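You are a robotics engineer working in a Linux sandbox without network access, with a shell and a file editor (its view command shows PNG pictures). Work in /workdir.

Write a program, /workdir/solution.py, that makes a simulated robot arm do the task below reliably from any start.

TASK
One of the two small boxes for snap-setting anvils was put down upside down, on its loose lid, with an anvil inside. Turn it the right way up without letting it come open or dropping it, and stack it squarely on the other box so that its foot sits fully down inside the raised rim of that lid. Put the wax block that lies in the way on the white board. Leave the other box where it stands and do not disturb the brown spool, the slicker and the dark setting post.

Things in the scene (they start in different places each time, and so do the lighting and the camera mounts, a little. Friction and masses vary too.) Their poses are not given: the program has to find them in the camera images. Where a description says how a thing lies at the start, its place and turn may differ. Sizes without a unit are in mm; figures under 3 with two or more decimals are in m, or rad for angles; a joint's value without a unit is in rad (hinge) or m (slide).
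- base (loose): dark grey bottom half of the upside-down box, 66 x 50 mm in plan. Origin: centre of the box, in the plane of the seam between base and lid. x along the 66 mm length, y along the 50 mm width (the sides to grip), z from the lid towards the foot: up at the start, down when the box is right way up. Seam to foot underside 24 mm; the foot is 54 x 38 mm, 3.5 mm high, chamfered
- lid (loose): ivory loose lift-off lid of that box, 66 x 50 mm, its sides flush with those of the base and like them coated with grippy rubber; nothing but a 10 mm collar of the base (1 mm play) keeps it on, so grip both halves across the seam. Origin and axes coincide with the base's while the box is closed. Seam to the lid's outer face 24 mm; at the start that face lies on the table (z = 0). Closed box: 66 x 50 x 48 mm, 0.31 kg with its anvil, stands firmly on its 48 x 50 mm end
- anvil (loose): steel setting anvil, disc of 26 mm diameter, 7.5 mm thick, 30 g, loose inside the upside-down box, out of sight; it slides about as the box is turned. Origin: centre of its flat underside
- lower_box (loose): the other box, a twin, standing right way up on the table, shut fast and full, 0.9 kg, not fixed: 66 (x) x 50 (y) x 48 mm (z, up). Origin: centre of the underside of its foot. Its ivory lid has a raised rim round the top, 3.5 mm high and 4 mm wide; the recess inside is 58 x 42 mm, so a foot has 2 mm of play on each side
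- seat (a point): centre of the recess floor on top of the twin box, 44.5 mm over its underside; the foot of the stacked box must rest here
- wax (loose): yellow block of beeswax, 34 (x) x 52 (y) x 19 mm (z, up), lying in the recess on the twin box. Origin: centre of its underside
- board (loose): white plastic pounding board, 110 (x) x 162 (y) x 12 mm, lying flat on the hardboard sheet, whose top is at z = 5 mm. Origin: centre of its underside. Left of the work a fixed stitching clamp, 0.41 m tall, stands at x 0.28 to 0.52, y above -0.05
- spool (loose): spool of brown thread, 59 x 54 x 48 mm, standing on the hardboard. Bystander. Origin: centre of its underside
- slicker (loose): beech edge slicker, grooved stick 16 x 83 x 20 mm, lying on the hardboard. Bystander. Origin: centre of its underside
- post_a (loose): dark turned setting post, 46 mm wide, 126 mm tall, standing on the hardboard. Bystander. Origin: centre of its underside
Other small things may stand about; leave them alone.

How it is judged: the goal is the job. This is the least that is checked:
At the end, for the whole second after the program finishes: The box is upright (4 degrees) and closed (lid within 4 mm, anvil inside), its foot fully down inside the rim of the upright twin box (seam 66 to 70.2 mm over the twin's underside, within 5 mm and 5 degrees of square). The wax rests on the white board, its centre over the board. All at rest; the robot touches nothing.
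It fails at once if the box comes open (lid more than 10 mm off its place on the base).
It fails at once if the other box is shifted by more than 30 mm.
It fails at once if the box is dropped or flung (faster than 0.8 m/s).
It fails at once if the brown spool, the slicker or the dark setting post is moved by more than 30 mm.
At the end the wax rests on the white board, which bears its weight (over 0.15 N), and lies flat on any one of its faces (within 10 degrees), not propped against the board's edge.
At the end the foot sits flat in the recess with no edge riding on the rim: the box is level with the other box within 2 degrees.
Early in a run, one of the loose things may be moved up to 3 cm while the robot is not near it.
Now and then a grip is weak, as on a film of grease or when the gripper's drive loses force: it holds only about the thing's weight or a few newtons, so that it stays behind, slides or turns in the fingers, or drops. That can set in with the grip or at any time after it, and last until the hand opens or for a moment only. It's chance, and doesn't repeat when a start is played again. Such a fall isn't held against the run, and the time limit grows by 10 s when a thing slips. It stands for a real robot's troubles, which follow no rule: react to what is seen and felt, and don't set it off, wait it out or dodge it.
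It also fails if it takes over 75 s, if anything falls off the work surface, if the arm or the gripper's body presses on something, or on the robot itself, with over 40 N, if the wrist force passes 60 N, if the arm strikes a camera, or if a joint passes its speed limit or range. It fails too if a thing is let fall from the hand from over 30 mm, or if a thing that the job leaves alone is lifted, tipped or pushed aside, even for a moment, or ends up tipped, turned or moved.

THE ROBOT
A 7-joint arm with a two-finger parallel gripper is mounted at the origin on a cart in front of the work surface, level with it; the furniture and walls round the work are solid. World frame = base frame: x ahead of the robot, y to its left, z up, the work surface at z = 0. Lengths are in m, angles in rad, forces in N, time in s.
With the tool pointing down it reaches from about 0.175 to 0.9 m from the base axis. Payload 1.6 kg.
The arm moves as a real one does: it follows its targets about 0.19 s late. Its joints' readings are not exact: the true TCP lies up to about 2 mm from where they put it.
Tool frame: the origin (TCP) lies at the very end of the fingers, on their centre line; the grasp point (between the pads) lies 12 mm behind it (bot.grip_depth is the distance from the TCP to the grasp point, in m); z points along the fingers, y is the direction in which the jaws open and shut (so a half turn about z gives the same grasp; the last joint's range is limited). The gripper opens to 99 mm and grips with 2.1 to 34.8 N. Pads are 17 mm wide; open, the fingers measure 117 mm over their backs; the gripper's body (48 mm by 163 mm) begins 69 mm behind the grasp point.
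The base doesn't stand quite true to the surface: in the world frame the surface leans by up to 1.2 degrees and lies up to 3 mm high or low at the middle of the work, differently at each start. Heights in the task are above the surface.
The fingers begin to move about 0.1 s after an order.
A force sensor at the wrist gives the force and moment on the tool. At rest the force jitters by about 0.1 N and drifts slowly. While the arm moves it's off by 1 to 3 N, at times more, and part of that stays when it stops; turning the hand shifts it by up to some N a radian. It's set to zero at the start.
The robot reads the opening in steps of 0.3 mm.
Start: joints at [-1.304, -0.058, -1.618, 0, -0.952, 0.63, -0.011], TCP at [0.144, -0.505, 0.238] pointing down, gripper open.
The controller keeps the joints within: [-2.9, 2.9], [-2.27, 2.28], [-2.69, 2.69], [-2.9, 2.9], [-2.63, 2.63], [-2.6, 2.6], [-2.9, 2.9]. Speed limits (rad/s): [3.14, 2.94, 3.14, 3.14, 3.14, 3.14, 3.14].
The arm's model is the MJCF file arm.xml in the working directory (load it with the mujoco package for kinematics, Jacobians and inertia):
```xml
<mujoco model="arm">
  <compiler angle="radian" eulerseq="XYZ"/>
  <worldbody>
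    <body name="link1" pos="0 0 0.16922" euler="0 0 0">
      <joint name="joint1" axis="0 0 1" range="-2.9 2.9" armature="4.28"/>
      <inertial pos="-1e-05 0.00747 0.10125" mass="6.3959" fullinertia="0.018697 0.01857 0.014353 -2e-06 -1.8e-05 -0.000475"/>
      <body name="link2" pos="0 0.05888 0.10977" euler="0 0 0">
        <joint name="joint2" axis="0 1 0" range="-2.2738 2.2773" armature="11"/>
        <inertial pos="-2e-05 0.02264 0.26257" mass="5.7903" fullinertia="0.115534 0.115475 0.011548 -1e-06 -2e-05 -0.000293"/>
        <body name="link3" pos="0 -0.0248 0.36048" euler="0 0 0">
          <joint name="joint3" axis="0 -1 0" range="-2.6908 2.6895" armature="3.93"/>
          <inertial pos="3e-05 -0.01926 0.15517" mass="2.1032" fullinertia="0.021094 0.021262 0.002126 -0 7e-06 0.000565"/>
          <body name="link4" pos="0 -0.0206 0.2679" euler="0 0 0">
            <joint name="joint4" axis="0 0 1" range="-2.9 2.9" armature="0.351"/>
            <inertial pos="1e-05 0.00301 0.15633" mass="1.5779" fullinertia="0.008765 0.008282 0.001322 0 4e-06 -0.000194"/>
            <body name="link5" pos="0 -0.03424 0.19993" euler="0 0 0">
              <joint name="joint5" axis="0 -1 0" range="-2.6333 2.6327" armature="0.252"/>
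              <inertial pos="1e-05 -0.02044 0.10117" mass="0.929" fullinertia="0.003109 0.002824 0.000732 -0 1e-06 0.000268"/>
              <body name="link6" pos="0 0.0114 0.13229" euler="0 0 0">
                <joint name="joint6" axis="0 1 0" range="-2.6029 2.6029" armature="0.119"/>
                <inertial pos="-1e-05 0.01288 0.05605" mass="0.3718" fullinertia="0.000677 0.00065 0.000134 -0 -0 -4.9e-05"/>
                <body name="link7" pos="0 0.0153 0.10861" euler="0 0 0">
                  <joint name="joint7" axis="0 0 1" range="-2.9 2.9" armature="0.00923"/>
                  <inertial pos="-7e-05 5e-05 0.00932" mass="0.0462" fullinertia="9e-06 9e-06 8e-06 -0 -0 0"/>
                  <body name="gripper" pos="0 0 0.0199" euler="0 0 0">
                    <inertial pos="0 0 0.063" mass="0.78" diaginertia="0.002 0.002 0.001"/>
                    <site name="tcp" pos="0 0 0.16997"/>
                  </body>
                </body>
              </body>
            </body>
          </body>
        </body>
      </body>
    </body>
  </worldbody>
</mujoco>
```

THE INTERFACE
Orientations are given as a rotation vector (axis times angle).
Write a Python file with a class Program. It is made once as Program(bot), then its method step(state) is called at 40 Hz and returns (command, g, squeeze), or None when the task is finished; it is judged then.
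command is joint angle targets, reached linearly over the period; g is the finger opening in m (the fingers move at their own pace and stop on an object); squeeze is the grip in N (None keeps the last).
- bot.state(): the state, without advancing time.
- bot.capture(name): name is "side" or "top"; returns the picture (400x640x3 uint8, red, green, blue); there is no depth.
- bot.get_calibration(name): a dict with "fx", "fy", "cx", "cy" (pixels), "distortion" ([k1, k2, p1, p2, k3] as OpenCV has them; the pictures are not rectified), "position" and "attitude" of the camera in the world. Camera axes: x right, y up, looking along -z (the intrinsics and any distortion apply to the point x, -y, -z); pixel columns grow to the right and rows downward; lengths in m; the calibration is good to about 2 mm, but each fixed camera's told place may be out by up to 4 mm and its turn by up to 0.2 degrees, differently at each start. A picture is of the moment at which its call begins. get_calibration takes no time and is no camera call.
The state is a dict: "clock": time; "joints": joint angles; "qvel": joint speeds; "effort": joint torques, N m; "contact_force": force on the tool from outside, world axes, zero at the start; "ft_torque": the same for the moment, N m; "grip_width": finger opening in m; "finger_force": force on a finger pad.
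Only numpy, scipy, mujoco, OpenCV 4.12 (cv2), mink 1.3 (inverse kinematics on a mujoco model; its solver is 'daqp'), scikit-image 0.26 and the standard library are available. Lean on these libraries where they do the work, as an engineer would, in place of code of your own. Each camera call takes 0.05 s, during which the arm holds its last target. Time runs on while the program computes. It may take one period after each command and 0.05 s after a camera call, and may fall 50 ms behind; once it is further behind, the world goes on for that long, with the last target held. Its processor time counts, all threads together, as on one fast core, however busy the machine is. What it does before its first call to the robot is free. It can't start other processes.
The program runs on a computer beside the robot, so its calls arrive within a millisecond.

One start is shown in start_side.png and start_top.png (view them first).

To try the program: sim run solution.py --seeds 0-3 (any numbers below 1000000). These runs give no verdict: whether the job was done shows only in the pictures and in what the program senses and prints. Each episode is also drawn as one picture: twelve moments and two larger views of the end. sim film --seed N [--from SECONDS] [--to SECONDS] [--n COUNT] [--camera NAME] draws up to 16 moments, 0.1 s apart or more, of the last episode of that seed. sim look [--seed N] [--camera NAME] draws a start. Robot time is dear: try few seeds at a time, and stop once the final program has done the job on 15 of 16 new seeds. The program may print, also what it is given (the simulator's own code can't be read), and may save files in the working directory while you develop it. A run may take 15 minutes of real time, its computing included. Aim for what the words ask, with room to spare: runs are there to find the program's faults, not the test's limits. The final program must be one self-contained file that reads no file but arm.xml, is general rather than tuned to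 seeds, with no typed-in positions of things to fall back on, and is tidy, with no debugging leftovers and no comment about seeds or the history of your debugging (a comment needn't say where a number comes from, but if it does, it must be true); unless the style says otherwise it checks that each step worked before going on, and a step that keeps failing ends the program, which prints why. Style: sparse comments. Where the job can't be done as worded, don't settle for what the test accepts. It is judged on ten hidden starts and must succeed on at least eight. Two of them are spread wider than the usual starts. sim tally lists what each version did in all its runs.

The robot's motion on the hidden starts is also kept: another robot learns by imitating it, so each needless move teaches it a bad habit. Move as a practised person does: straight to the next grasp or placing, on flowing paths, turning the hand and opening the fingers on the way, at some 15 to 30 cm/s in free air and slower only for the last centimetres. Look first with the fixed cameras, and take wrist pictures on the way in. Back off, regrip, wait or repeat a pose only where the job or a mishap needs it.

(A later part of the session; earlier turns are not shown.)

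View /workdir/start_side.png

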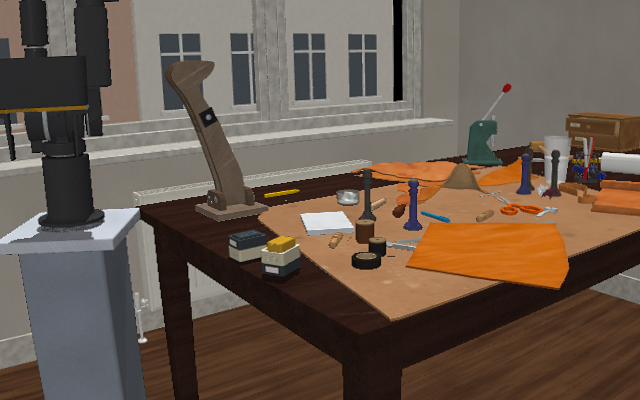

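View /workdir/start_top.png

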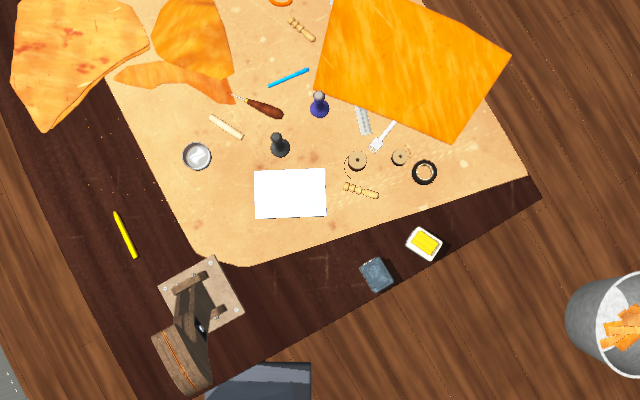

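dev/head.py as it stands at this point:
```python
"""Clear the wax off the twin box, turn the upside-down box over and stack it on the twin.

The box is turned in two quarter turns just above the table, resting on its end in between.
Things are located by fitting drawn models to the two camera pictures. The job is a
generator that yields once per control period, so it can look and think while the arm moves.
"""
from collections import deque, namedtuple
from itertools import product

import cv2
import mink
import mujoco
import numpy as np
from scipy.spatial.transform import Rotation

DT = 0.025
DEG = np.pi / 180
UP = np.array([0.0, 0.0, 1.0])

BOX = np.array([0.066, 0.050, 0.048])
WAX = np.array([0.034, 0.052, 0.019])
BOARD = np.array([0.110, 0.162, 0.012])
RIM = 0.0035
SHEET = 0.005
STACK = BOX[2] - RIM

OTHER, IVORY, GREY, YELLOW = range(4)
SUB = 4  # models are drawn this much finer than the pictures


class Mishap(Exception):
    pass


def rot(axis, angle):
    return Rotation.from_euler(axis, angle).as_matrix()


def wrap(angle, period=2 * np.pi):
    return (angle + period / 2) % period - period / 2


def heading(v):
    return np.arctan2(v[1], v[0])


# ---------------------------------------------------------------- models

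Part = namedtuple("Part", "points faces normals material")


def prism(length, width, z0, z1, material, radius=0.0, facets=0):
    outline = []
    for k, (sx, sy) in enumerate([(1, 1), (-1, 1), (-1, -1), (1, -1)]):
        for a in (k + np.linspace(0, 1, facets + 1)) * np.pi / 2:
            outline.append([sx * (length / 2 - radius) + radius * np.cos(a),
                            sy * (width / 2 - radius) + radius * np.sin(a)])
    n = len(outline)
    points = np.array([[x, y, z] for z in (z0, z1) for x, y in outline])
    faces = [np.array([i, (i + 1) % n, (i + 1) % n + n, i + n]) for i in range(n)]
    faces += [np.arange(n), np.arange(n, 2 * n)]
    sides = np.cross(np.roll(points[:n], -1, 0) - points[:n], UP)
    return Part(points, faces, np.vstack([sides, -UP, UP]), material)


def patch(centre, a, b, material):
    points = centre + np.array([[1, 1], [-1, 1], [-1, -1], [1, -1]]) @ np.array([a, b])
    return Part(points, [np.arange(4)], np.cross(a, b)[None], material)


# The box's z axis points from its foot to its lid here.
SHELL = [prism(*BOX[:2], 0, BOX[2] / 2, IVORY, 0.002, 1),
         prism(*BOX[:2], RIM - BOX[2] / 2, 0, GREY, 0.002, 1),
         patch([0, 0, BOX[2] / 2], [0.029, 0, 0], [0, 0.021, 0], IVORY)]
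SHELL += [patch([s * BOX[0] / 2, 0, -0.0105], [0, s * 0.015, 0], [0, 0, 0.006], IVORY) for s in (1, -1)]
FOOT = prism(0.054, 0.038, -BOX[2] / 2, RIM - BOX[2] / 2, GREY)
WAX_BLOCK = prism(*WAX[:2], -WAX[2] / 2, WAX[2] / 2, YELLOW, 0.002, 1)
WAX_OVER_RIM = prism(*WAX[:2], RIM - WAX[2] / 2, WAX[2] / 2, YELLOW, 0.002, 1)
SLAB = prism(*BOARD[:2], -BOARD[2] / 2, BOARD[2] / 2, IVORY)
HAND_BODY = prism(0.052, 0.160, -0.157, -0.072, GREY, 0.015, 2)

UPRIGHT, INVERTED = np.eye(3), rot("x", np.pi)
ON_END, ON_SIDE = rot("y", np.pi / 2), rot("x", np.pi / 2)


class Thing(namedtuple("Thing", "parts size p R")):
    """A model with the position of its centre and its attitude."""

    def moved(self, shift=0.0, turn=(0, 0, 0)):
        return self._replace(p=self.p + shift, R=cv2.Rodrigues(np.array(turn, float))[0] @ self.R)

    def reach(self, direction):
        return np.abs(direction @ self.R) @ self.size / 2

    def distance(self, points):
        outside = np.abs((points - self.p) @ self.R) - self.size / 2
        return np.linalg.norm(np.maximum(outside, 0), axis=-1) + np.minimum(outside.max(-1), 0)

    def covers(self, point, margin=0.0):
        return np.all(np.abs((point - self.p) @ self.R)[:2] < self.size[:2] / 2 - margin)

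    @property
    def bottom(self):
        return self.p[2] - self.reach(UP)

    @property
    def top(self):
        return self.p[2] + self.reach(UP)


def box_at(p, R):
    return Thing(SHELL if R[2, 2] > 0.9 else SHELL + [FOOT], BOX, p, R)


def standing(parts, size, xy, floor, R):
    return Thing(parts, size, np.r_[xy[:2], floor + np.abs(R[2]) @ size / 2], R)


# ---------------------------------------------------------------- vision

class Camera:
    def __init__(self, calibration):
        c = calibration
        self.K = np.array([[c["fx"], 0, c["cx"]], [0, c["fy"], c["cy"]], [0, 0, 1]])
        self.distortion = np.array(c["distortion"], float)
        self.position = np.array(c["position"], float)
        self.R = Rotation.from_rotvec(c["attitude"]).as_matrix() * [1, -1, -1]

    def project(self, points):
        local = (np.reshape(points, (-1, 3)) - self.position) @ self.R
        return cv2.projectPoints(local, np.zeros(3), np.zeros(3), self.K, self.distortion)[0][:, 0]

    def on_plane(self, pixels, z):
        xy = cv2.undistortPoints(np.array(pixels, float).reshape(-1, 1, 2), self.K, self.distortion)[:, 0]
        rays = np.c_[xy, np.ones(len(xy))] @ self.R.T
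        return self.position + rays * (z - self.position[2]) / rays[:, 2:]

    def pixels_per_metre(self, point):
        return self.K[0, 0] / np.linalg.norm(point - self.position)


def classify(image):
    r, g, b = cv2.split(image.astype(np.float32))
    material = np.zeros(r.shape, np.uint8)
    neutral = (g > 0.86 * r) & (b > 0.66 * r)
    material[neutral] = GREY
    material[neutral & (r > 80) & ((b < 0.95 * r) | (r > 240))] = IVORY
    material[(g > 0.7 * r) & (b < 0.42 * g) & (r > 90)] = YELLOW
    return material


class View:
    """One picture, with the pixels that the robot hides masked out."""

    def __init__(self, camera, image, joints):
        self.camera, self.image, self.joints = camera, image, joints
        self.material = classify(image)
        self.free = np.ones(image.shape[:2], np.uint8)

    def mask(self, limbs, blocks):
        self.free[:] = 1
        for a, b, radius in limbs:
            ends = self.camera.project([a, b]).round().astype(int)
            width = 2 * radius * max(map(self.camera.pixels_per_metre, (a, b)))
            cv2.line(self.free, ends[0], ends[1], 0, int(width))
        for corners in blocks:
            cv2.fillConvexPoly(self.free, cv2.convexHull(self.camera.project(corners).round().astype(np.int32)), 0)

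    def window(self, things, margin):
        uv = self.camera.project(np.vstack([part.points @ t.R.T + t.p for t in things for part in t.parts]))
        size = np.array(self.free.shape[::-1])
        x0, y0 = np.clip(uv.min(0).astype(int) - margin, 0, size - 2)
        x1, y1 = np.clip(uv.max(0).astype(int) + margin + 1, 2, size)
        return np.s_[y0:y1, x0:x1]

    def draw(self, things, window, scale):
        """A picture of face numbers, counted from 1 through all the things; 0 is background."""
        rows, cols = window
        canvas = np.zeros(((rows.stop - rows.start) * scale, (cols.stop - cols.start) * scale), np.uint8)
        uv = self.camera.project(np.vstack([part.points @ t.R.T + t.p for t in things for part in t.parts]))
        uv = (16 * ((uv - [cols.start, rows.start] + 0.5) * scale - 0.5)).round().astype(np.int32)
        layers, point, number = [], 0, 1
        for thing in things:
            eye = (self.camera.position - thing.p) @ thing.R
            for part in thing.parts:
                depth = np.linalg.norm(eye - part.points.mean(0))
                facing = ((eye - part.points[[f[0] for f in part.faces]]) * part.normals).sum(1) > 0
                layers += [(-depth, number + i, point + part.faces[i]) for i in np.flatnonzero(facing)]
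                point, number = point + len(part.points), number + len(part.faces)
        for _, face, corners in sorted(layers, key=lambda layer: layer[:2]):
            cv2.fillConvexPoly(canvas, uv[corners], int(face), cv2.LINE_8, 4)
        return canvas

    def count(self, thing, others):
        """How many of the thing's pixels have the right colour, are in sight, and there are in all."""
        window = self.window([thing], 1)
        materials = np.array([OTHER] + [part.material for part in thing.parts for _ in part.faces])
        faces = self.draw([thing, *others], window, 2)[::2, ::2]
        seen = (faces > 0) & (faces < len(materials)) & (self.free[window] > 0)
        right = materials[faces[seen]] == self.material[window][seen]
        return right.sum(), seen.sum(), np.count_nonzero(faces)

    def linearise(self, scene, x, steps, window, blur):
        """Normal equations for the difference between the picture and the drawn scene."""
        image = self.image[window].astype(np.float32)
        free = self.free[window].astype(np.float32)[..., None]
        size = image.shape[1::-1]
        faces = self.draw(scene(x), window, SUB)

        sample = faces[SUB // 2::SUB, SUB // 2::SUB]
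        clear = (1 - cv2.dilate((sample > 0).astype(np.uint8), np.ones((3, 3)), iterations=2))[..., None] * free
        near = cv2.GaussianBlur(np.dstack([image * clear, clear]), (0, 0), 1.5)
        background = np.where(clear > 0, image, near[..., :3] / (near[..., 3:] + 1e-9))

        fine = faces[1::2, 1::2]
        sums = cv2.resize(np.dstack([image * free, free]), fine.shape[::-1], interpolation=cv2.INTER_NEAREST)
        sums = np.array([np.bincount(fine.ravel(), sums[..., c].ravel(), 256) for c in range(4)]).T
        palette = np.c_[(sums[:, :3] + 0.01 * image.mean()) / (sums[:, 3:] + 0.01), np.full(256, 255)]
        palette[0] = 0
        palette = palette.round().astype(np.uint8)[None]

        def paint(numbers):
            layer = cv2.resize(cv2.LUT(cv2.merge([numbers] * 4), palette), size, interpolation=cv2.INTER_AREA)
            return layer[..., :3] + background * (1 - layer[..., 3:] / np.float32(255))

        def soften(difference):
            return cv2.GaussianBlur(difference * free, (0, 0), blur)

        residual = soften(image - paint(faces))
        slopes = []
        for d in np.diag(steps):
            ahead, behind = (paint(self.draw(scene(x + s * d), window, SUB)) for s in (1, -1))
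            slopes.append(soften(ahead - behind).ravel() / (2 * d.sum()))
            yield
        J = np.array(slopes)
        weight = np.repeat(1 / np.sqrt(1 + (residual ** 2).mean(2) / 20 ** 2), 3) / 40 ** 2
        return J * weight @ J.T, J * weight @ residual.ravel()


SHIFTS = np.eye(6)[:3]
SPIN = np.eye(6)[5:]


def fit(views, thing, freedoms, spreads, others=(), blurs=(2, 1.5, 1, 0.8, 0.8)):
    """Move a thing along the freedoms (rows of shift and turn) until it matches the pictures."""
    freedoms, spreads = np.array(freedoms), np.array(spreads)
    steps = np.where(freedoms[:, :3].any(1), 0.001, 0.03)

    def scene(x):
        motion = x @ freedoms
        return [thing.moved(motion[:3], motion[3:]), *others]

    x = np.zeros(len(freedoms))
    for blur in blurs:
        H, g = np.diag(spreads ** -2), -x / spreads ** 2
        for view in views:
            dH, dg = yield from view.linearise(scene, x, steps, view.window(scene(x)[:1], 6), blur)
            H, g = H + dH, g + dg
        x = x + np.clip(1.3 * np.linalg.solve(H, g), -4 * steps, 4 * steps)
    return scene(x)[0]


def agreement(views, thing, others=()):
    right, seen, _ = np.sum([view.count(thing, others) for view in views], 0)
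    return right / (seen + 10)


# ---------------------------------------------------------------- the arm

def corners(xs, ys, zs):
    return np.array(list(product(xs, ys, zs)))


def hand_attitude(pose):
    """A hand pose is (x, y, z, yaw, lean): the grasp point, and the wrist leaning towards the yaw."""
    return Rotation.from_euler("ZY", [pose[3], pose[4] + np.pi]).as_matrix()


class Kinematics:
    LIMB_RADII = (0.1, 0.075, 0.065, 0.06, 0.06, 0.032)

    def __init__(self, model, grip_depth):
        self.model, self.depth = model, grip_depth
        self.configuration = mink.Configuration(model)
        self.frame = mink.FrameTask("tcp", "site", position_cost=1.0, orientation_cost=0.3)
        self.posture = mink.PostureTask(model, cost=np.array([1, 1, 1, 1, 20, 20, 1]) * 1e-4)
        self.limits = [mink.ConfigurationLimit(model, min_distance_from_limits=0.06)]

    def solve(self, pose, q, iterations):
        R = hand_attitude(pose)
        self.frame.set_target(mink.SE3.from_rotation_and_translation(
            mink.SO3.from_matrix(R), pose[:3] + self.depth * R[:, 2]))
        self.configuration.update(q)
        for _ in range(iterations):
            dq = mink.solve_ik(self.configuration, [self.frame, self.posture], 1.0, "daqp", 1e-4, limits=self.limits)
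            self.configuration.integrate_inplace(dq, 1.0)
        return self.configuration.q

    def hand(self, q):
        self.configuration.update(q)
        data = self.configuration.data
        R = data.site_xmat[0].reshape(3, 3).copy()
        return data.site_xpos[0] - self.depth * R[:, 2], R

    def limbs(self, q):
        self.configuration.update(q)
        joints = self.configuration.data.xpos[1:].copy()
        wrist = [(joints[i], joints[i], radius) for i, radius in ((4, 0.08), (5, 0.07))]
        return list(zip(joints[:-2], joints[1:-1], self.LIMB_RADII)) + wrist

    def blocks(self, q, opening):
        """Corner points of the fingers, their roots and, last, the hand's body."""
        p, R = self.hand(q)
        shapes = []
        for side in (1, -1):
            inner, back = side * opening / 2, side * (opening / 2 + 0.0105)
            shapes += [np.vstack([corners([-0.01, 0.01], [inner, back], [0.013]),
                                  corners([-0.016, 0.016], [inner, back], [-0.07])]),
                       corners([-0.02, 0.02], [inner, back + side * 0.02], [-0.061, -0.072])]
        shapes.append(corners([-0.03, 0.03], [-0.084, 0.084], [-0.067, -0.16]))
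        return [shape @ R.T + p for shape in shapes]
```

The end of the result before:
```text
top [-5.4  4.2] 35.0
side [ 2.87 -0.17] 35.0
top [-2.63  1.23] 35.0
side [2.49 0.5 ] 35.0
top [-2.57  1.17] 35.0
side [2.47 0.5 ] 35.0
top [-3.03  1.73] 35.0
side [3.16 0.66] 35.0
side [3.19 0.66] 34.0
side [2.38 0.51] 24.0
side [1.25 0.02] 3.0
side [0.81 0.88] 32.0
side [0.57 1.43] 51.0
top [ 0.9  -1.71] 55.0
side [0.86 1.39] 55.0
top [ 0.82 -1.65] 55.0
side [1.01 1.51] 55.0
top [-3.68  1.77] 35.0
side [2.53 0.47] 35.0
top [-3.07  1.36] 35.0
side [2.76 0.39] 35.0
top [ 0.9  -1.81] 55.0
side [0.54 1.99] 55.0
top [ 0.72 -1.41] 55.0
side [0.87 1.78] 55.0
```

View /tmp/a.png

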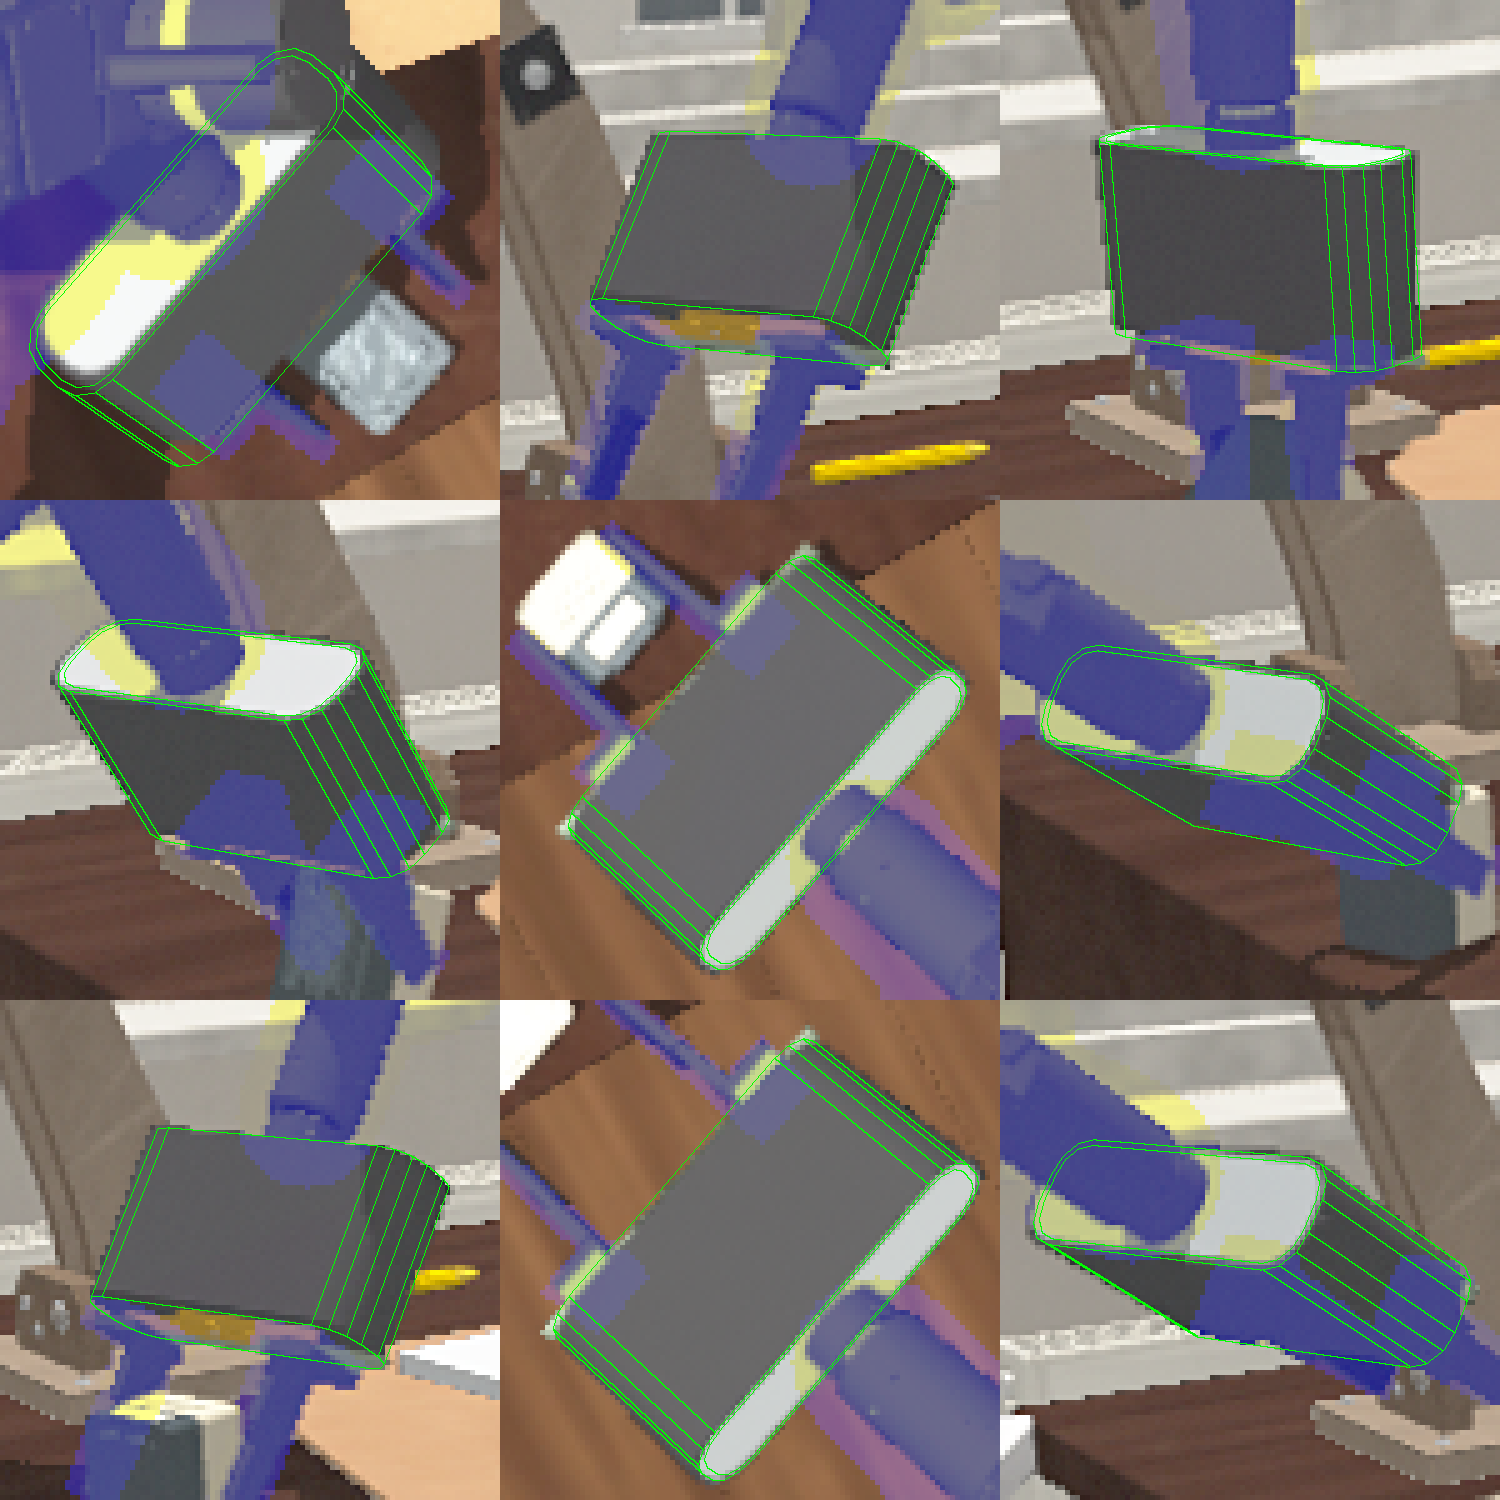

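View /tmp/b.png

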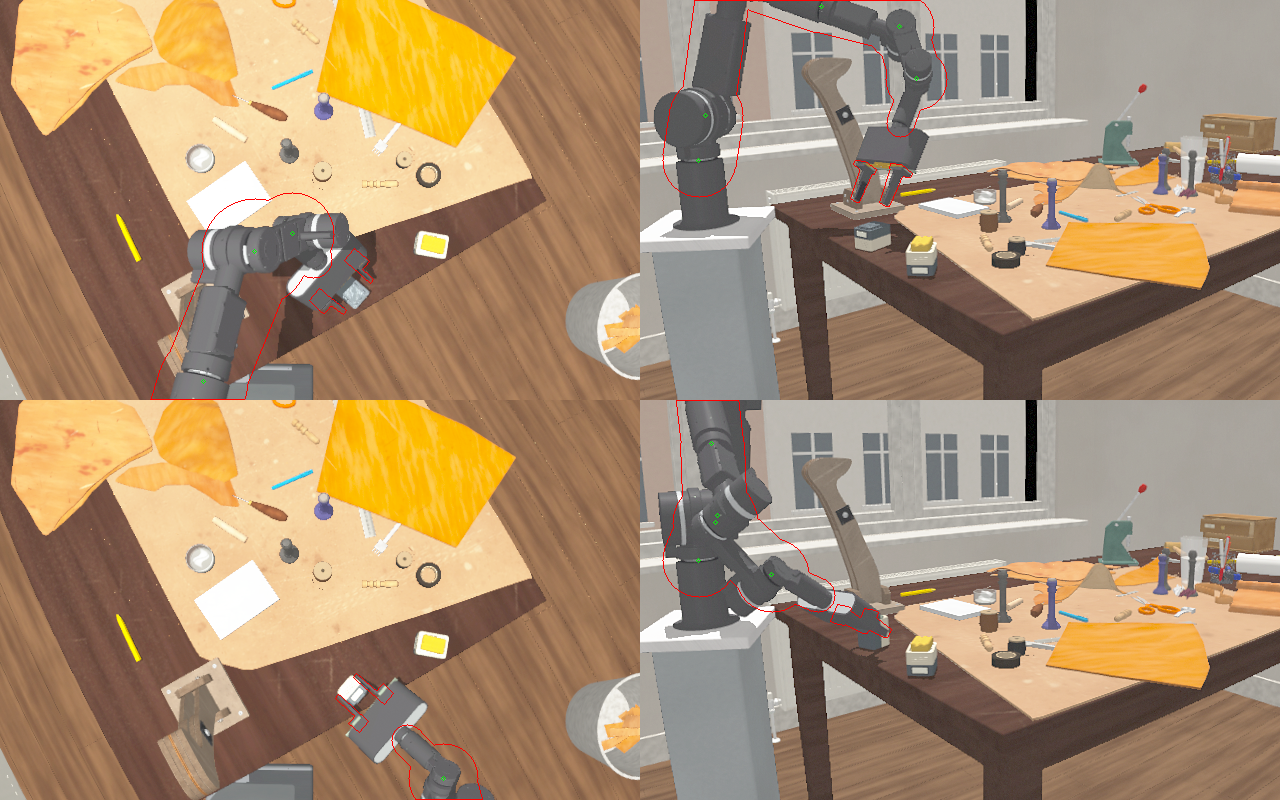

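```bash
cd /workdir; cat > solution.py <<'E'
"""Clear the wax off the twin box, turn the upside-down box over and stack it on the twin.

The box is turned in two quarter turns just above the table, resting on its end in between.
Things are located by fitting drawn models to the two camera pictures. The job is a
generator that yields once per control period, so it can look and think while the arm moves.
"""
import time
from collections import deque, namedtuple
from itertools import product

import cv2
import mink
import mujoco
import numpy as np
from scipy.spatial.transform import Rotation

DT = 0.025
DEG = np.pi / 180
UP = np.array([0.0, 0.0, 1.0])

BOX = np.array([0.066, 0.050, 0.048])
WAX = np.array([0.034, 0.052, 0.019])
BOARD = np.array([0.110, 0.162, 0.012])
RIM = 0.0035
SHEET = 0.005

FAST, CARRY, NEAR, SLOW, CREEP = 0.28, 0.2, 0.11, 0.035, 0.012
TURN_RATE = 70 * DEG
JOINT_RATE = 2.2
BOX_SQUEEZE, WAX_SQUEEZE = 34.0, 15.0
TURN_GAP = 0.008  # between the table and the box while it is turned
HOVER = 0.014  # between the rim and the box's foot while they are lined up
MAX_MISHAPS = 5

IVORY, GREY, YELLOW = 1, 2, 4
SUB = 4  # models are drawn this much finer than the pictures


class Mishap(Exception):
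    pass


def rot(axis, angle):
    return Rotation.from_euler(axis, angle).as_matrix()


def wrap(angle, period=2 * np.pi):
    return (angle + period / 2) % period - period / 2


def heading(v):
    return np.arctan2(v[1], v[0])


def level(yaw):
    return np.array([np.cos(yaw), np.sin(yaw), 0.0])


def apart(a, b):
    return np.hypot(*(a[:2] - b[:2]))


def grid(xs, ys, zs):
    return np.array(list(product(xs, ys, zs)))


# ---------------------------------------------------------------- models

Part = namedtuple("Part", "points faces normals material")


def prism(length, width, z0, z1, material, radius=0.0, facets=0):
    outline = []
    for k, (sx, sy) in enumerate([(1, 1), (-1, 1), (-1, -1), (1, -1)]):
        for a in (k + np.linspace(0, 1, facets + 1)) * np.pi / 2:
            outline.append([sx * (length / 2 - radius) + radius * np.cos(a),
                            sy * (width / 2 - radius) + radius * np.sin(a)])
    n = len(outline)
    points = np.array([[x, y, z] for z in (z0, z1) for x, y in outline])
    faces = [np.array([i, (i + 1) % n, (i + 1) % n + n, i + n]) for i in range(n)]
    faces += [np.arange(n), np.arange(n, 2 * n)]
    sides = np.cross(np.roll(points[:n], -1, 0) - points[:n], UP)
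    return Part(points, faces, np.vstack([sides, -UP, UP]), material)


def patch(centre, a, b, material):
    points = centre + np.array([[1, 1], [-1, 1], [-1, -1], [1, -1]]) @ np.array([a, b])
    return Part(points, [np.arange(4)], np.cross(a, b)[None], material)


# The box's z axis points from its foot to its lid here.
SHELL = [prism(*BOX[:2], 0, BOX[2] / 2, IVORY, 0.002, 1),
         prism(*BOX[:2], RIM - BOX[2] / 2, 0, GREY, 0.002, 1),
         patch([0, 0, BOX[2] / 2], [0.029, 0, 0], [0, 0.021, 0], IVORY)]
SHELL += [patch([s * BOX[0] / 2, 0, -0.0105], [0, s * 0.015, 0], [0, 0, 0.006], IVORY) for s in (1, -1)]
FOOT = prism(0.054, 0.038, -BOX[2] / 2, RIM - BOX[2] / 2, GREY)
WAX_BLOCK = prism(*WAX[:2], -WAX[2] / 2, WAX[2] / 2, YELLOW, 0.002, 1)
WAX_OVER_RIM = prism(*WAX[:2], RIM - WAX[2] / 2, WAX[2] / 2, YELLOW, 0.002, 1)
SLAB = prism(*BOARD[:2], -BOARD[2] / 2, BOARD[2] / 2, IVORY | GREY)
HAND_BODY = [prism(0.045, 0.155, -0.1573, -0.073, GREY, 0.016, 3),
             prism(0.040, 0.149, -0.1574, -0.1573, IVORY, 0.014, 3)]

UPRIGHT, INVERTED = np.eye(3), rot("x", np.pi)
ON_END, ON_SIDE = rot("y", np.pi / 2), rot("x", np.pi / 2)


class Thing(namedtuple("Thing", "parts size p R")):
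    """A model with the position of its centre and its attitude."""

    def moved(self, shift, turn):
        return self._replace(p=self.p + shift, R=cv2.Rodrigues(turn)[0] @ self.R)

    def distance(self, points):
        outside = np.abs((points - self.p) @ self.R) - self.size / 2
        return np.linalg.norm(np.maximum(outside, 0), axis=-1) + np.minimum(outside.max(-1), 0)

    def covers(self, point, margin=0.0):
        return self.distance(np.r_[point[:2], self.p[2]]) <= 0 and np.all(
            (np.abs((point - self.p) @ self.R) < self.size / 2 - margin) | (np.abs(self.R[2]) > 0.7))

    @property
    def half_height(self):
        return np.abs(self.R[2]) @ self.size / 2

    @property
    def bottom(self):
        return self.p[2] - self.half_height

    @property
    def top(self):
        return self.p[2] + self.half_height

    def resting(self, xy, floor):
        return self._replace(p=np.r_[xy[:2], floor + self.half_height])


def box_model(R):
    return Thing(SHELL if R[2, 2] > 0.9 else SHELL + [FOOT], BOX, np.zeros(3), R)


def block(low, high):
    return Thing([], np.subtract(high, low), np.add(high, low) / 2, UPRIGHT)


CLAMP = block([0.28, -0.05, 0], [0.52, 0.3, 0.41])
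PEDESTAL = block([-0.11, -0.11, 0], [0.11, 0.11, 0.36])


# ---------------------------------------------------------------- vision

class Camera:
    def __init__(self, c):
        self.K = np.array([[c["fx"], 0, c["cx"]], [0, c["fy"], c["cy"]], [0, 0, 1]])
        self.distortion = np.array(c["distortion"], float)
        self.position = np.array(c["position"], float)
        self.R = Rotation.from_rotvec(c["attitude"]).as_matrix() * [1, -1, -1]

    def project(self, points):
        local = (np.reshape(points, (-1, 3)) - self.position) @ self.R
        return cv2.projectPoints(local, np.zeros(3), np.zeros(3), self.K, self.distortion)[0][:, 0]

    def on_plane(self, pixels, z):
        xy = cv2.undistortPoints(np.array(pixels, float).reshape(-1, 1, 2), self.K, self.distortion)[:, 0]
        rays = np.c_[xy, np.ones(len(xy))] @ self.R.T
        return self.position + rays * (z - self.position[2]) / rays[:, 2:]

    def pixels_per_metre(self, point):
        return self.K[0, 0] / np.linalg.norm(point - self.position)


def classify(image):
    r, g, b = cv2.split(image.astype(np.float32))
    material = np.zeros(r.shape, np.uint8)
    neutral = (g > 0.86 * r) & (b > 0.66 * r)
    material[neutral] = GREY
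    material[neutral & (r > 80) & ((b < 0.95 * r) | (r > 240))] = IVORY
    material[(g > 0.7 * r) & (b < 0.42 * g) & (r > 90)] = YELLOW
    return material


def model_points(things):
    return np.vstack([part.points @ t.R.T + t.p for t in things for part in t.parts])


class View:
    """One picture, with the pixels that the robot hides masked out."""

    def __init__(self, camera, image, joints, opening):
        self.camera, self.image, self.joints, self.opening = camera, image, joints, opening
        self.material = classify(image)
        self.free = np.ones(image.shape[:2], np.uint8)

    def mask(self, limbs, blocks):
        self.free[:] = 1
        for a, b, radius in limbs:
            ends = self.camera.project([a, b]).round().astype(int)
            width = 2 * radius * max(map(self.camera.pixels_per_metre, (a, b)))
            cv2.line(self.free, ends[0], ends[1], 0, int(width))
        for points in blocks:
            cv2.fillConvexPoly(self.free, cv2.convexHull(self.camera.project(points).round().astype(np.int32)), 0)

    def blobs(self, mask, z, shortest, longest):
        """Rectangles (pixel at the centre, yaw of the long side, sides) round blobs of a fitting size."""
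        mask = cv2.morphologyEx(mask.astype(np.uint8), cv2.MORPH_CLOSE, np.ones((3, 3)))
        mask = cv2.morphologyEx(mask * self.free, cv2.MORPH_OPEN, np.ones((5, 5)))
        for outline in cv2.findContours(mask, cv2.RETR_EXTERNAL, cv2.CHAIN_APPROX_SIMPLE)[0]:
            points = self.camera.on_plane(outline, z)[:, :2]
            centre, sides, angle = cv2.minAreaRect(points.astype(np.float32))
            if shortest < min(sides) and max(sides) < longest and 0.2 < np.hypot(*centre) < 0.95:
                yaw = (angle + 90 * (sides[1] > sides[0])) * DEG
                yield self.camera.project([*centre, z]), yaw, sorted(sides, reverse=True)

    def window(self, thing, margin):
        uv = self.camera.project(model_points([thing]))
        size = np.array(self.free.shape[::-1])
        x0, y0 = np.clip(uv.min(0).astype(int) - margin, 0, size - 2)
        x1, y1 = np.clip(uv.max(0).astype(int) + margin + 2, 2, size)
        return np.s_[y0:y1, x0:x1]

    def draw(self, things, window, scale):
        """A picture of face numbers, counted from 1 through all the things; 0 is background."""
        rows, cols = window
        canvas = np.zeros(((rows.stop - rows.start) * scale, (cols.stop - cols.start) * scale), np.uint8)
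        uv = self.camera.project(model_points(things))
        uv = (16 * ((uv - [cols.start, rows.start] + 0.5) * scale - 0.5)).round().astype(np.int32)
        layers, point, number = [], 0, 1
        for thing in things:
            eye = (self.camera.position - thing.p) @ thing.R
            for part in thing.parts:
                depth = np.linalg.norm(eye - part.points.mean(0))
                facing = ((eye - part.points[[f[0] for f in part.faces]]) * part.normals).sum(1) > 0
                layers += [(-depth, number + i, point + part.faces[i]) for i in np.flatnonzero(facing)]
                point, number = point + len(part.points), number + len(part.faces)
        for _, face, outline in sorted(layers, key=lambda layer: layer[:2]):
            cv2.fillConvexPoly(canvas, uv[outline], int(face), cv2.LINE_8, 4)
        return canvas

    def count(self, thing, others=()):
        """How many of the thing's pixels have the right colour, are in sight, and there are in all."""
        window = self.window(thing, 1)
        materials = np.array([0] + [part.material for part in thing.parts for _ in part.faces])
        faces = self.draw([thing, *others], window, 3)[1::3, 1::3]
        seen = (faces > 0) & (faces < len(materials)) & (self.free[window] > 0)
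        right = np.count_nonzero(materials[faces[seen]] & self.material[window][seen])
        whole = cv2.contourArea(cv2.convexHull(self.camera.project(model_points([thing])).astype(np.float32)))
        return right, seen.sum(), whole

    def shows(self, thing, others=(), share=0.5):
        _, seen, whole = self.count(thing, others)
        return seen > share * whole

    def linearise(self, scene, x, steps, blur):
        """Normal equations for the difference between the picture and the drawn scene."""
        window = self.window(scene(x)[0], 6)
        image = self.image[window].astype(np.float32)
        free = self.free[window].astype(np.float32)[..., None]
        size = image.shape[1::-1]
        faces = self.draw(scene(x), window, SUB)

        # The background is continued inwards from round the models; each face takes its mean colour.
        drawn = (faces[SUB // 2::SUB, SUB // 2::SUB] > 0).astype(np.uint8)
        clear = (1 - cv2.dilate(drawn, np.ones((5, 5))))[..., None] * free
        around = cv2.GaussianBlur(np.dstack([image * clear, clear]), (0, 0), 1.5)
        background = np.where(clear > 0, image, around[..., :3] / (around[..., 3:] + 1e-9))
        fine = faces[1::2, 1::2]
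        sums = cv2.resize(np.dstack([image * free, free]), fine.shape[::-1], interpolation=cv2.INTER_NEAREST)
        sums = np.array([np.bincount(fine.ravel(), sums[..., c].ravel(), 256) for c in range(4)]).T
        palette = np.c_[(sums[:, :3] + 0.01 * image.mean()) / (sums[:, 3:] + 0.01), np.full(256, 255)]
        palette[0] = 0
        palette = palette.round().astype(np.uint8)[None]

        def paint(numbers):
            layer = cv2.resize(cv2.LUT(cv2.merge([numbers] * 4), palette), size, interpolation=cv2.INTER_AREA)
            return layer[..., :3] + background * (1 - layer[..., 3:] / np.float32(255))

        def soften(difference):
            return cv2.GaussianBlur(difference * free, (0, 0), blur)

        residual = soften(image - paint(faces))
        slopes = []
        for d in np.diag(steps):
            ahead, behind = (paint(self.draw(scene(x + s * d), window, SUB)) for s in (1, -1))
            slopes.append(soften(ahead - behind).ravel() / (2 * d.sum()))
            yield
        J = np.array(slopes)
        weighted = J * np.repeat(1 / np.sqrt(1 + (residual ** 2).mean(2) / 20 ** 2), 3) / 40 ** 2
        return weighted @ J.T, weighted @ residual.ravel()


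def slide(direction, spread):
    return np.r_[direction, 0, 0, 0], spread


def swivel(axis, spread):
    return np.r_[0, 0, 0, axis], spread


ON_A_SURFACE = [slide([1, 0, 0], 0.01), slide([0, 1, 0], 0.01), slide(UP, 0.004), swivel(UP, 0.2)]


def fit(views, thing, freedoms, others=()):
    """Move a thing along the freedoms, each with its likely spread, until it matches the pictures."""
    axes, spreads = map(np.array, zip(*freedoms))
    steps = np.where(axes[:, :3].any(1), 0.001, 0.03)

    def scene(x):
        motion = x @ axes
        return [thing.moved(motion[:3], motion[3:]), *others]

    x, blur = np.zeros(len(axes)), 1.8
    for _ in range(9):
        H, g = np.diag(spreads ** -2), -x / spreads ** 2
        for view in views:
            dH, dg = yield from view.linearise(scene, x, steps, blur)
            H, g = H + dH, g + dg
        change = np.clip(1.3 * np.linalg.solve(H, g), -4 * steps, 4 * steps)
        x = x + change
        largest = np.abs(change / steps).max()
        if blur < 1 and largest < 0.2:
            break
        blur = 1.8 if largest > 1.2 else 0.8
    return scene(x)[0]


def agreement(views, thing, others=()):
    right, seen, _ = np.sum([view.count(thing, others) for view in views], 0)
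    return right / (seen + 40)


class Scene:
    """Where the things are believed to be."""

    def __init__(self):
        self.wax = self.twin = self.box = self.board = None
        self.floor = 0.0
        self.posts = []

    def others(self, name):
        things = [getattr(self, n) for n in ("wax", "twin", "box") if n != name]
        return [] if name == "board" else [t for t in things if t is not None]

    def guess_board(self, top):
        for pixel, yaw, _ in top.blobs(top.material > 0, 0.017, 0.095, 0.18):
            board = Thing([SLAB], BOARD, None, rot("z", yaw + np.pi / 2))
            yield self.under(top, pixel, board, self.floor + SHEET)

    def guess_wax(self, top):
        for pixel, yaw, _ in top.blobs(top.material == YELLOW, 0.04, 0.012, 0.07):
            flat = Thing([WAX_OVER_RIM], WAX, None, rot("z", yaw + np.pi / 2))
            on_twin = self.under(top, pixel, flat, self.floor + BOX[2] - RIM)
            if self.twin is None or apart(on_twin.p, self.twin.p) < 0.04:
                yield on_twin
            if self.twin is not None:
                for R in (flat.R, flat.R @ ON_END, rot("z", yaw) @ ON_SIDE):
                    wax = self.under(top, pixel, Thing([WAX_BLOCK], WAX, None, R), self.floor + SHEET / 2)
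                    below = [t.top for t in (self.board, self.box, self.twin) if t is not None and t.covers(wax.p)]
                    yield self.under(top, pixel, wax, max(below)) if below else wax

    def guess_twin(self, top):
        for pixel, yaw, _ in top.blobs(top.material > 0, 0.024, 0.04, 0.09):
            twin = self.under(top, pixel, box_model(rot("z", yaw)), self.floor)
            if apart(twin.p, (self.twin or self.wax).p) < 0.045:
                yield twin

    def guess_box(self, top):
        mask = (top.material & (IVORY | GREY)) > 0
        window = top.window(self.twin, 3)
        mask[window] &= cv2.dilate(top.draw([self.twin], window, 1), np.ones((3, 3))) == 0
        for pixel, yaw, _ in top.blobs(mask, 0.024, 0.035, 0.095):
            attitudes = [(0, INVERTED)]
            if self.box is not None:
                attitudes += [(0, UPRIGHT), (0, ON_SIDE), (2, ON_SIDE)] + [(k, ON_END) for k in range(4)]
            for quarters, R in attitudes:
                box = self.under(top, pixel, box_model(rot("z", yaw + quarters * np.pi / 2) @ R), self.floor)
                if box.p[1] < -0.05 and 0.05 < apart(box.p, self.twin.p) and (
                        self.box is None or apart(box.p, self.box.p) < 0.4):
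                    yield box
        if self.box is not None and not self.twin.covers(self.wax.p):
            yield self.twin.resting(self.twin.p, self.twin.top - RIM)

    @staticmethod
    def under(top, pixel, thing, floor):
        return thing.resting(top.camera.on_plane(pixel, floor + thing.half_height)[0], floor)

    def find(self, views, name):
        """Keep the belief about a thing or take a guess that the pictures support better."""
        top, old, others = views[0], getattr(self, name), self.others(name)
        best, score = old, 0.0
        if old is not None:
            score = agreement(views, old, others) + 0.04
            if not top.shows(old, others, 0.3) and score > 0.5:
                return True
        for guess in getattr(self, "guess_" + name)(top):
            guess_score = agreement(views, guess, others)
            if guess_score > score:
                best, score = guess, guess_score
            yield
        if score > 0.5:
            setattr(self, name, best)
        return score > 0.5 or (old is not None and not top.shows(old, others, 0.3))

    def update(self, views, names, refine=True):
        for name in names:
            if not (yield from self.find(views, name)):
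                raise Mishap(f"the {name} is not to be seen")
            thing, others = getattr(self, name), self.others(name)
            if refine and views[0].shows(thing, others):
                setattr(self, name, (yield from fit(views, thing, ON_A_SURFACE, others)))
                if name == "twin":
                    self.floor = self.twin.bottom

    def find_posts(self, top):
        """Dark things on the bright sheet are all taken to be as tall as the setting post."""
        red, blue = top.image[..., 0], top.image[..., 2]
        around = cv2.morphologyEx(red, cv2.MORPH_CLOSE, np.ones((35, 35)))
        dark = (around > 150) & (red < 0.6 * around) & (blue > 0.58 * red)
        posts = [post for post in self.posts if not top.shows(post, share=0.9)]
        for pixel, yaw, sides in top.blobs(dark, SHEET, 0.015, 0.12):
            size = np.r_[np.maximum(sides, 0.046) + 0.012, 0.14]
            post = Thing([prism(*size[:2], -0.07, 0.07, GREY)], size, None, rot("z", yaw))
            post = post.resting(top.camera.on_plane(pixel, SHEET)[0], 0.0)
            if min(apart(post.p, t.p) for t in (self.box, self.twin)) > 0.05:
                posts.append(post)
        self.posts = posts

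    def wax_cleared(self):
        return self.board.covers(self.wax.p, 0.012)

    def stacked(self):
        offset = (self.box.p - self.twin.p) @ self.twin.R - (BOX[2] - RIM) * UP
        askew = wrap(heading(self.box.R[:, 0]) - heading(self.twin.R[:, 0]), np.pi)
        return (self.box.R[2, 2] > np.cos(2.5 * DEG) and abs(askew) < 5 * DEG
                and np.abs(offset[:2]).max() < 0.0035 and abs(offset[2]) < 0.0016)


# ---------------------------------------------------------------- the arm
# A hand pose is (x, y, z, yaw, lean): the grasp point, with the wrist leaning towards the yaw.

def hand_attitude(pose):
    return Rotation.from_euler("ZY", [pose[3], pose[4] + np.pi]).as_matrix()


def backed(pose, distance):
    return pose - distance * np.r_[hand_attitude(pose)[:, 2], 0, 0]


def raised(pose, distance):
    return pose + [0, 0, distance, 0, 0]


def at_height(pose, z):
    return raised(pose, z - pose[2])


def yaw_near(yaw, reference):
    return reference + wrap(yaw - reference, np.pi)


def grip_yaws(thing, axis):
    """The two yaws at which the jaws close along one of the thing's axes."""
    yaw = heading(thing.R[:, axis]) + np.pi / 2
    return [heading(thing.p) + wrap(yaw + k * np.pi - heading(thing.p)) for k in (0, 1)]


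class Hold:
    """A thing as it sits in the hand."""

    def __init__(self, thing, p, R):
        self.thing, self.p, self.R = thing, (thing.p - p) @ R, R.T @ thing.R

    def seen_from(self, p, R):
        return self.thing._replace(p=p + R @ self.p, R=R @ self.R)

    def at(self, pose):
        return self.seen_from(pose[:3], hand_attitude(pose))

    def pose_over(self, xy, floor, yaw, lean):
        carried = self.at(np.array([0, 0, 0, yaw, lean]))
        return np.r_[carried.resting(xy, floor).p - carried.p, yaw, lean]


class Kinematics:
    LIMB_RADII = (0.1, 0.075, 0.065, 0.06, 0.055, 0.032)
    BODY_POINTS = grid([-0.024, 0.024], np.linspace(-0.082, 0.082, 9), np.linspace(-0.069, -0.158, 4))

    def __init__(self, model, grip_depth):
        self.depth, self.range = grip_depth, model.jnt_range
        self.configuration = mink.Configuration(model)
        self.frame = mink.FrameTask("tcp", "site", position_cost=1.0, orientation_cost=0.3)
        self.posture = mink.PostureTask(model, cost=np.array([1, 1, 1, 1, 20, 20, 1]) * 1e-4)
        self.limits = [mink.ConfigurationLimit(model, min_distance_from_limits=0.06)]

    def solve(self, pose, q, iterations=2):
        R = hand_attitude(pose)
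        self.frame.set_target(mink.SE3.from_rotation_and_translation(
            mink.SO3.from_matrix(R), pose[:3] + self.depth * R[:, 2]))
        self.configuration.update(q)
        for _ in range(iterations):
            dq = mink.solve_ik(self.configuration, [self.frame, self.posture], 1.0, "daqp", 1e-4, limits=self.limits)
            self.configuration.integrate_inplace(dq, 1.0)
        return self.configuration.q

    def hand(self, q):
        self.configuration.update(q)
        data = self.configuration.data
        R = data.site_xmat[0].reshape(3, 3).copy()
        return data.site_xpos[0] - self.depth * R[:, 2], R

    def limbs(self, q):
        """Capsules along the links, then round the two wrist housings."""
        self.configuration.update(q)
        joints = self.configuration.data.xpos[1:].copy()
        axis = self.configuration.data.xmat[5].reshape(3, 3)[:, 1]
        housings = [(joints[4], joints[4] + 0.07 * axis, 0.055), (joints[5], joints[5] - 0.06 * axis, 0.048)]
        return list(zip(joints, joints[1:], self.LIMB_RADII)) + housings

    def blocks(self, q, opening):
        """Corner points of the fingers, their roots and, last, the hand's body."""
        p, R = self.hand(q)
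        shapes = []
        for side in (1, -1):
            inner, back = side * opening / 2, side * (opening / 2 + 0.0105)
            shapes += [np.vstack([grid([-0.01, 0.01], [inner, back], [0.013]),
                                  grid([-0.016, 0.016], [inner, back], [-0.07])]),
                       grid([-0.02, 0.02], [inner, back + side * 0.02], [-0.061, -0.072])]
        shapes.append(grid([-0.026, 0.026], [-0.083, 0.083], [-0.067, -0.16]))
        return [shape @ R.T + p for shape in shapes]

    def clearance(self, q, opening, obstacles):
        p, R = self.hand(q)
        back = opening / 2 + 0.009
        fingers = grid([-0.009, 0.009], [-back, back], np.linspace(self.depth, -0.06, 5))
        points, radii = [np.vstack([fingers, self.BODY_POINTS]) @ R.T + p], [0.0] * (20 + len(self.BODY_POINTS))
        for a, b, radius in self.limbs(q)[:1:-1]:
            points.append(np.linspace(a, b, 4))
            radii += [radius - 0.01] * 4
        points, radii = np.vstack(points), np.array(radii)
        own = (PEDESTAL.distance(points[:-8]) - radii[:-8]).min()
        return min([own] + [(thing.distance(points) - radii).min() for thing in obstacles])

    def try_path(self, q, poses, opening, obstacles):
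        """The least clearance along a path, or -1 where the joints cannot follow it well."""
        least = np.inf
        for a, b in zip(poses, poses[1:]):
            n = int(np.linalg.norm((b - a) / [0.05, 0.05, 0.05, 0.3, 0.3])) + 1
            for pose in np.linspace(a, b, n + 1)[1:]:
                previous, q = q, self.solve(pose, q, 3)
                if (np.linalg.norm(self.hand(q)[0] - pose[:3]) > 0.003 or np.abs(q - previous).max() > 0.6
                        or np.any(np.abs(q) > self.range[:, 1] - 0.1)):
                    return -1.0
                least = min(least, self.clearance(q, opening, obstacles))
                if least < 0:
                    return least
                yield
        return least


class Motion:
    """Leads the hand through waypoints; two moving averages round off corners, starts and stops."""

    def __init__(self, pose):
        self.waypoints = deque()
        self.halt(pose)

    def halt(self, pose):
        self.waypoints.clear()
        self.lead = self.pose = pose
        self.averages = [deque([pose] * n, n) for n in (9, 4)]

    def add(self, pose, speed, turn_rate=TURN_RATE):
        self.waypoints.append((pose, speed, turn_rate))

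    def advance(self):
        left = DT
        while self.waypoints and left > 0:
            goal, speed, turn_rate = self.waypoints[0]
            gap = goal - self.lead
            needed = max(np.linalg.norm(gap[:3]) / speed, np.linalg.norm(gap[3:]) / turn_rate)
            self.lead = self.waypoints.popleft()[0] if needed <= left else self.lead + gap * left / needed
            left -= needed
        self.pose = self.lead
        for average in self.averages:
            average.append(self.pose)
            self.pose = np.mean(average, 0)
        return self.pose


# ---------------------------------------------------------------- the job

# grip and release are hand poses; height is the least height of the hand when it travels.
Plan = namedtuple("Plan", "grip release width opening height")


class Program:
    def __init__(self, bot):
        cv2.setNumThreads(1)
        model = mujoco.MjModel.from_xml_path("arm.xml")
        self.bot, self.arm, self.scene = bot, Kinematics(model, bot.grip_depth), Scene()
        self.arm.posture.set_target(model.qpos0)
        self.arm.solve(np.array([0, 0, 1, 0, 0]), model.qpos0)  # loads the solver before the clock starts

        self.state = bot.state()
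        self.cameras = {name: Camera(bot.get_calibration(name)) for name in ("top", "side")}
        self.calibrated = False
        self.q = self.state["joints"].copy()
        self.arm.posture.set_target(self.q)
        p, R = self.arm.hand(self.q)
        self.motion = Motion(np.r_[p, heading(-R[:, 0]), 0.0])
        self.opening, self.squeeze = self.state["grip_width"], WAX_SQUEEZE
        self.forces = deque([self.state["contact_force"]] * 10, 10)
        self.plan = self.hold = None
        self.watch_grip = False
        self.job = self.work()

    def step(self, state):
        self.state = state
        self.forces.append(state["contact_force"])
        trouble = self.trouble()
        try:
            self.job.throw(Mishap(trouble)) if trouble else next(self.job)
        except StopIteration:
            return None
        change = self.arm.solve(self.motion.advance(), self.q) - self.q
        self.q = self.q + change / max(1.0, np.abs(change).max() / (JOINT_RATE * DT))
        return self.q, self.opening, self.squeeze

    def trouble(self):
        if self.watch_grip and abs(self.state["grip_width"] - self.plan.width) > 0.004:
            return "the grip was lost"
        if self.watch_grip and self.state["finger_force"] < 0.4 * self.squeeze:
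            return "the grip went weak"
        if np.linalg.norm(self.forces[-1] - self.forces[0]) > 22:
            self.forces.extend([self.forces[-1]] * 10)
            return "the hand ran into something"
        return None

    def work(self):
        scene, mishaps = self.scene, []
        while len(mishaps) <= MAX_MISHAPS:
            try:
                if mishaps:
                    yield from self.recover()
                else:
                    yield from self.survey()
                for _ in range(8):
                    if not scene.wax_cleared():
                        yield from self.clear_wax()
                    elif not scene.stacked():
                        yield from self.move_box()
                    else:
                        yield from self.settle()
                        print("Done: the box is stacked and the wax is on the board.")
                        return
                print("Giving up: the things do not end up where they are put.")
                return
            except Mishap as mishap:
                self.watch_grip = False
                self.motion.halt(self.motion.pose)
                mishaps.append(mishap)
                print(f"At {self.state['clock']:.1f} s: {mishap}.")
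        print(f"Giving up after {len(mishaps)} mishaps, the last being that {mishaps[-1]}.")

    # ---- waiting, looking and thinking

    def hand(self):
        return self.arm.hand(self.state["joints"])

    def until(self, condition, failure, seconds=8.0):
        deadline = self.state["clock"] + seconds
        while not condition():
            if self.state["clock"] > deadline:
                raise Mishap(failure)
            yield

    def within(self, pose, distance, angle=np.pi):
        def there():
            p, R = self.hand()
            off = Rotation.from_matrix(R.T @ hand_attitude(pose)).magnitude()
            return np.linalg.norm(p - pose[:3]) < distance and off < angle
        yield from self.until(there, "the arm did not arrive")

    def settle(self, distance=0.0015):
        yield from self.until(lambda: not self.motion.waypoints, "the arm did not arrive")
        yield from self.within(self.motion.lead, distance, 10 * distance)

    def think(self, work):
        """Run a computation in slices that fit into the control periods."""
        while True:
            deadline = time.process_time() + 0.017
            try:
                while time.process_time() < deadline:
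                    next(work)
            except StopIteration as done:
                return done.value
            yield

    def mask(self, view, hand_body=True):
        view.mask(self.arm.limbs(view.joints), self.arm.blocks(view.joints, view.opening)[:None if hand_body else -1])

    def look(self, names=("top", "side")):
        views = []
        for name in names:
            state = self.bot.state()
            views.append(View(self.cameras[name], self.bot.capture(name), state["joints"], state["grip_width"]))
            self.mask(views[-1])
        return views

    def calibrate(self, views):
        """Shift each camera so that it sees the hand where the joints put it."""
        for view in views:
            hand = Thing(HAND_BODY, None, *self.arm.hand(view.joints))
            self.mask(view, hand_body=False)
            seen = yield from fit([view], hand, [slide(axis, 0.005) for axis in view.camera.R.T[:2]])
            view.camera.position -= seen.p - hand.p
            self.mask(view)
        self.calibrated = True

    def survey(self):
        views = self.look()
        names = ("wax", "twin", "box", "board") if self.scene.twin is None else ("board", "box", "twin", "wax")
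        yield from self.think(self.scene.update(views, names, refine=self.calibrated))
        self.scene.find_posts(views[0])
        return views

    # ---- planning

    def choose(self, options, obstacles, what):
        """The cheapest of the (cost, plan, path) options that is clear, or else the least tight one."""
        best, most = None, 0.0
        for _, plan, path in sorted(options, key=lambda option: option[0]):
            clearance = yield from self.arm.try_path(self.q, [self.motion.pose, *path()], plan.opening, obstacles)
            if clearance > most:
                best, most = plan, clearance
            if most > 0.007:
                break
        if best is None:
            raise Mishap(f"there is no clear way to move the {what}")
        return best

    def outward(self, point, yaw):
        """The sense of leaning that takes the wrist away from the clutter and out of the top camera's way."""
        return 1.0 if level(yaw) @ (point - self.scene.board.p) > 0 else -1.0

    def astride(self, grip):
        gap = grip - self.motion.lead
        return np.linalg.norm(gap[:3]) < 0.025 and abs(gap[3]) < 20 * DEG

    def way_in(self, plan):
        """Waypoints to just short of a grip."""
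        if self.astride(plan.grip):
            return [plan.grip]
        start, near = self.motion.lead, backed(plan.grip, 0.035 if plan.width < 0.04 else 0.06)
        if np.linalg.norm((start - near) / [1, 1, 1, 8, 8]) < 0.08:
            return [near]
        far = backed(near, 0.06)
        way = [at_height(far, max(far[2], plan.height)), near]
        if start[2] < plan.height - 0.01:
            way.insert(0, at_height(start + 0.1 * (far - start), plan.height))
        return way

    def wax_grip(self, yaw, lean):
        wax, twin = self.scene.wax, self.scene.twin
        support = twin.top if twin.covers(wax.p) else wax.bottom
        tip = self.arm.depth * np.cos(lean) + 0.0085 * abs(np.sin(lean))
        z = max(support + 0.003 + tip, wax.top - 0.008)
        return backed(np.r_[wax.p[:2], z - 0.006, yaw, lean], 0.006 / np.cos(lean))

    def wax_way(self, plan):
        start, end = at_height(plan.grip, plan.height), at_height(plan.release, plan.height)
        return [raised(plan.grip, 0.012), start + 0.08 * (end - start), end + 0.1 * (start - end),
                raised(plan.release, 0.025)]

    def plan_wax(self):
        scene, options = self.scene, []
        axis = next(i for i in np.argsort(WAX) if abs(scene.wax.R[2, i]) < 0.5)
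        for yaw, lean, turn, spot, height in product(
                grip_yaws(scene.wax, axis), (25, 5), (0, 30, -30, 60, -60),
                product((0, 0.018, -0.018), (0, 0.04, -0.04)), (0.1, 0.18)):
            def build(yaw=yaw, lean=lean, turn=turn, spot=spot, height=height):
                grip = self.wax_grip(yaw, lean * DEG * self.outward(scene.wax.p, yaw))
                p = scene.board.p + scene.board.R[:, :2] @ spot
                release = np.r_[p[:2], scene.board.top + grip[2] - scene.wax.bottom, yaw + turn * DEG, grip[4]]
                plan = Plan(grip, release, WAX[axis], WAX[axis] + 0.022, scene.floor + height)
                return plan, [*self.way_in(plan), grip, *self.wax_way(plan), release]
            cost = (abs(yaw - self.motion.lead[3]) + (25 - lean) / 20 + abs(turn) / 60
                    + 8 * np.hypot(*spot) + 10 * height)
            options.append((cost, build))
        return self.choose(options, [CLAMP, scene.box, *scene.posts], "wax")
E
```

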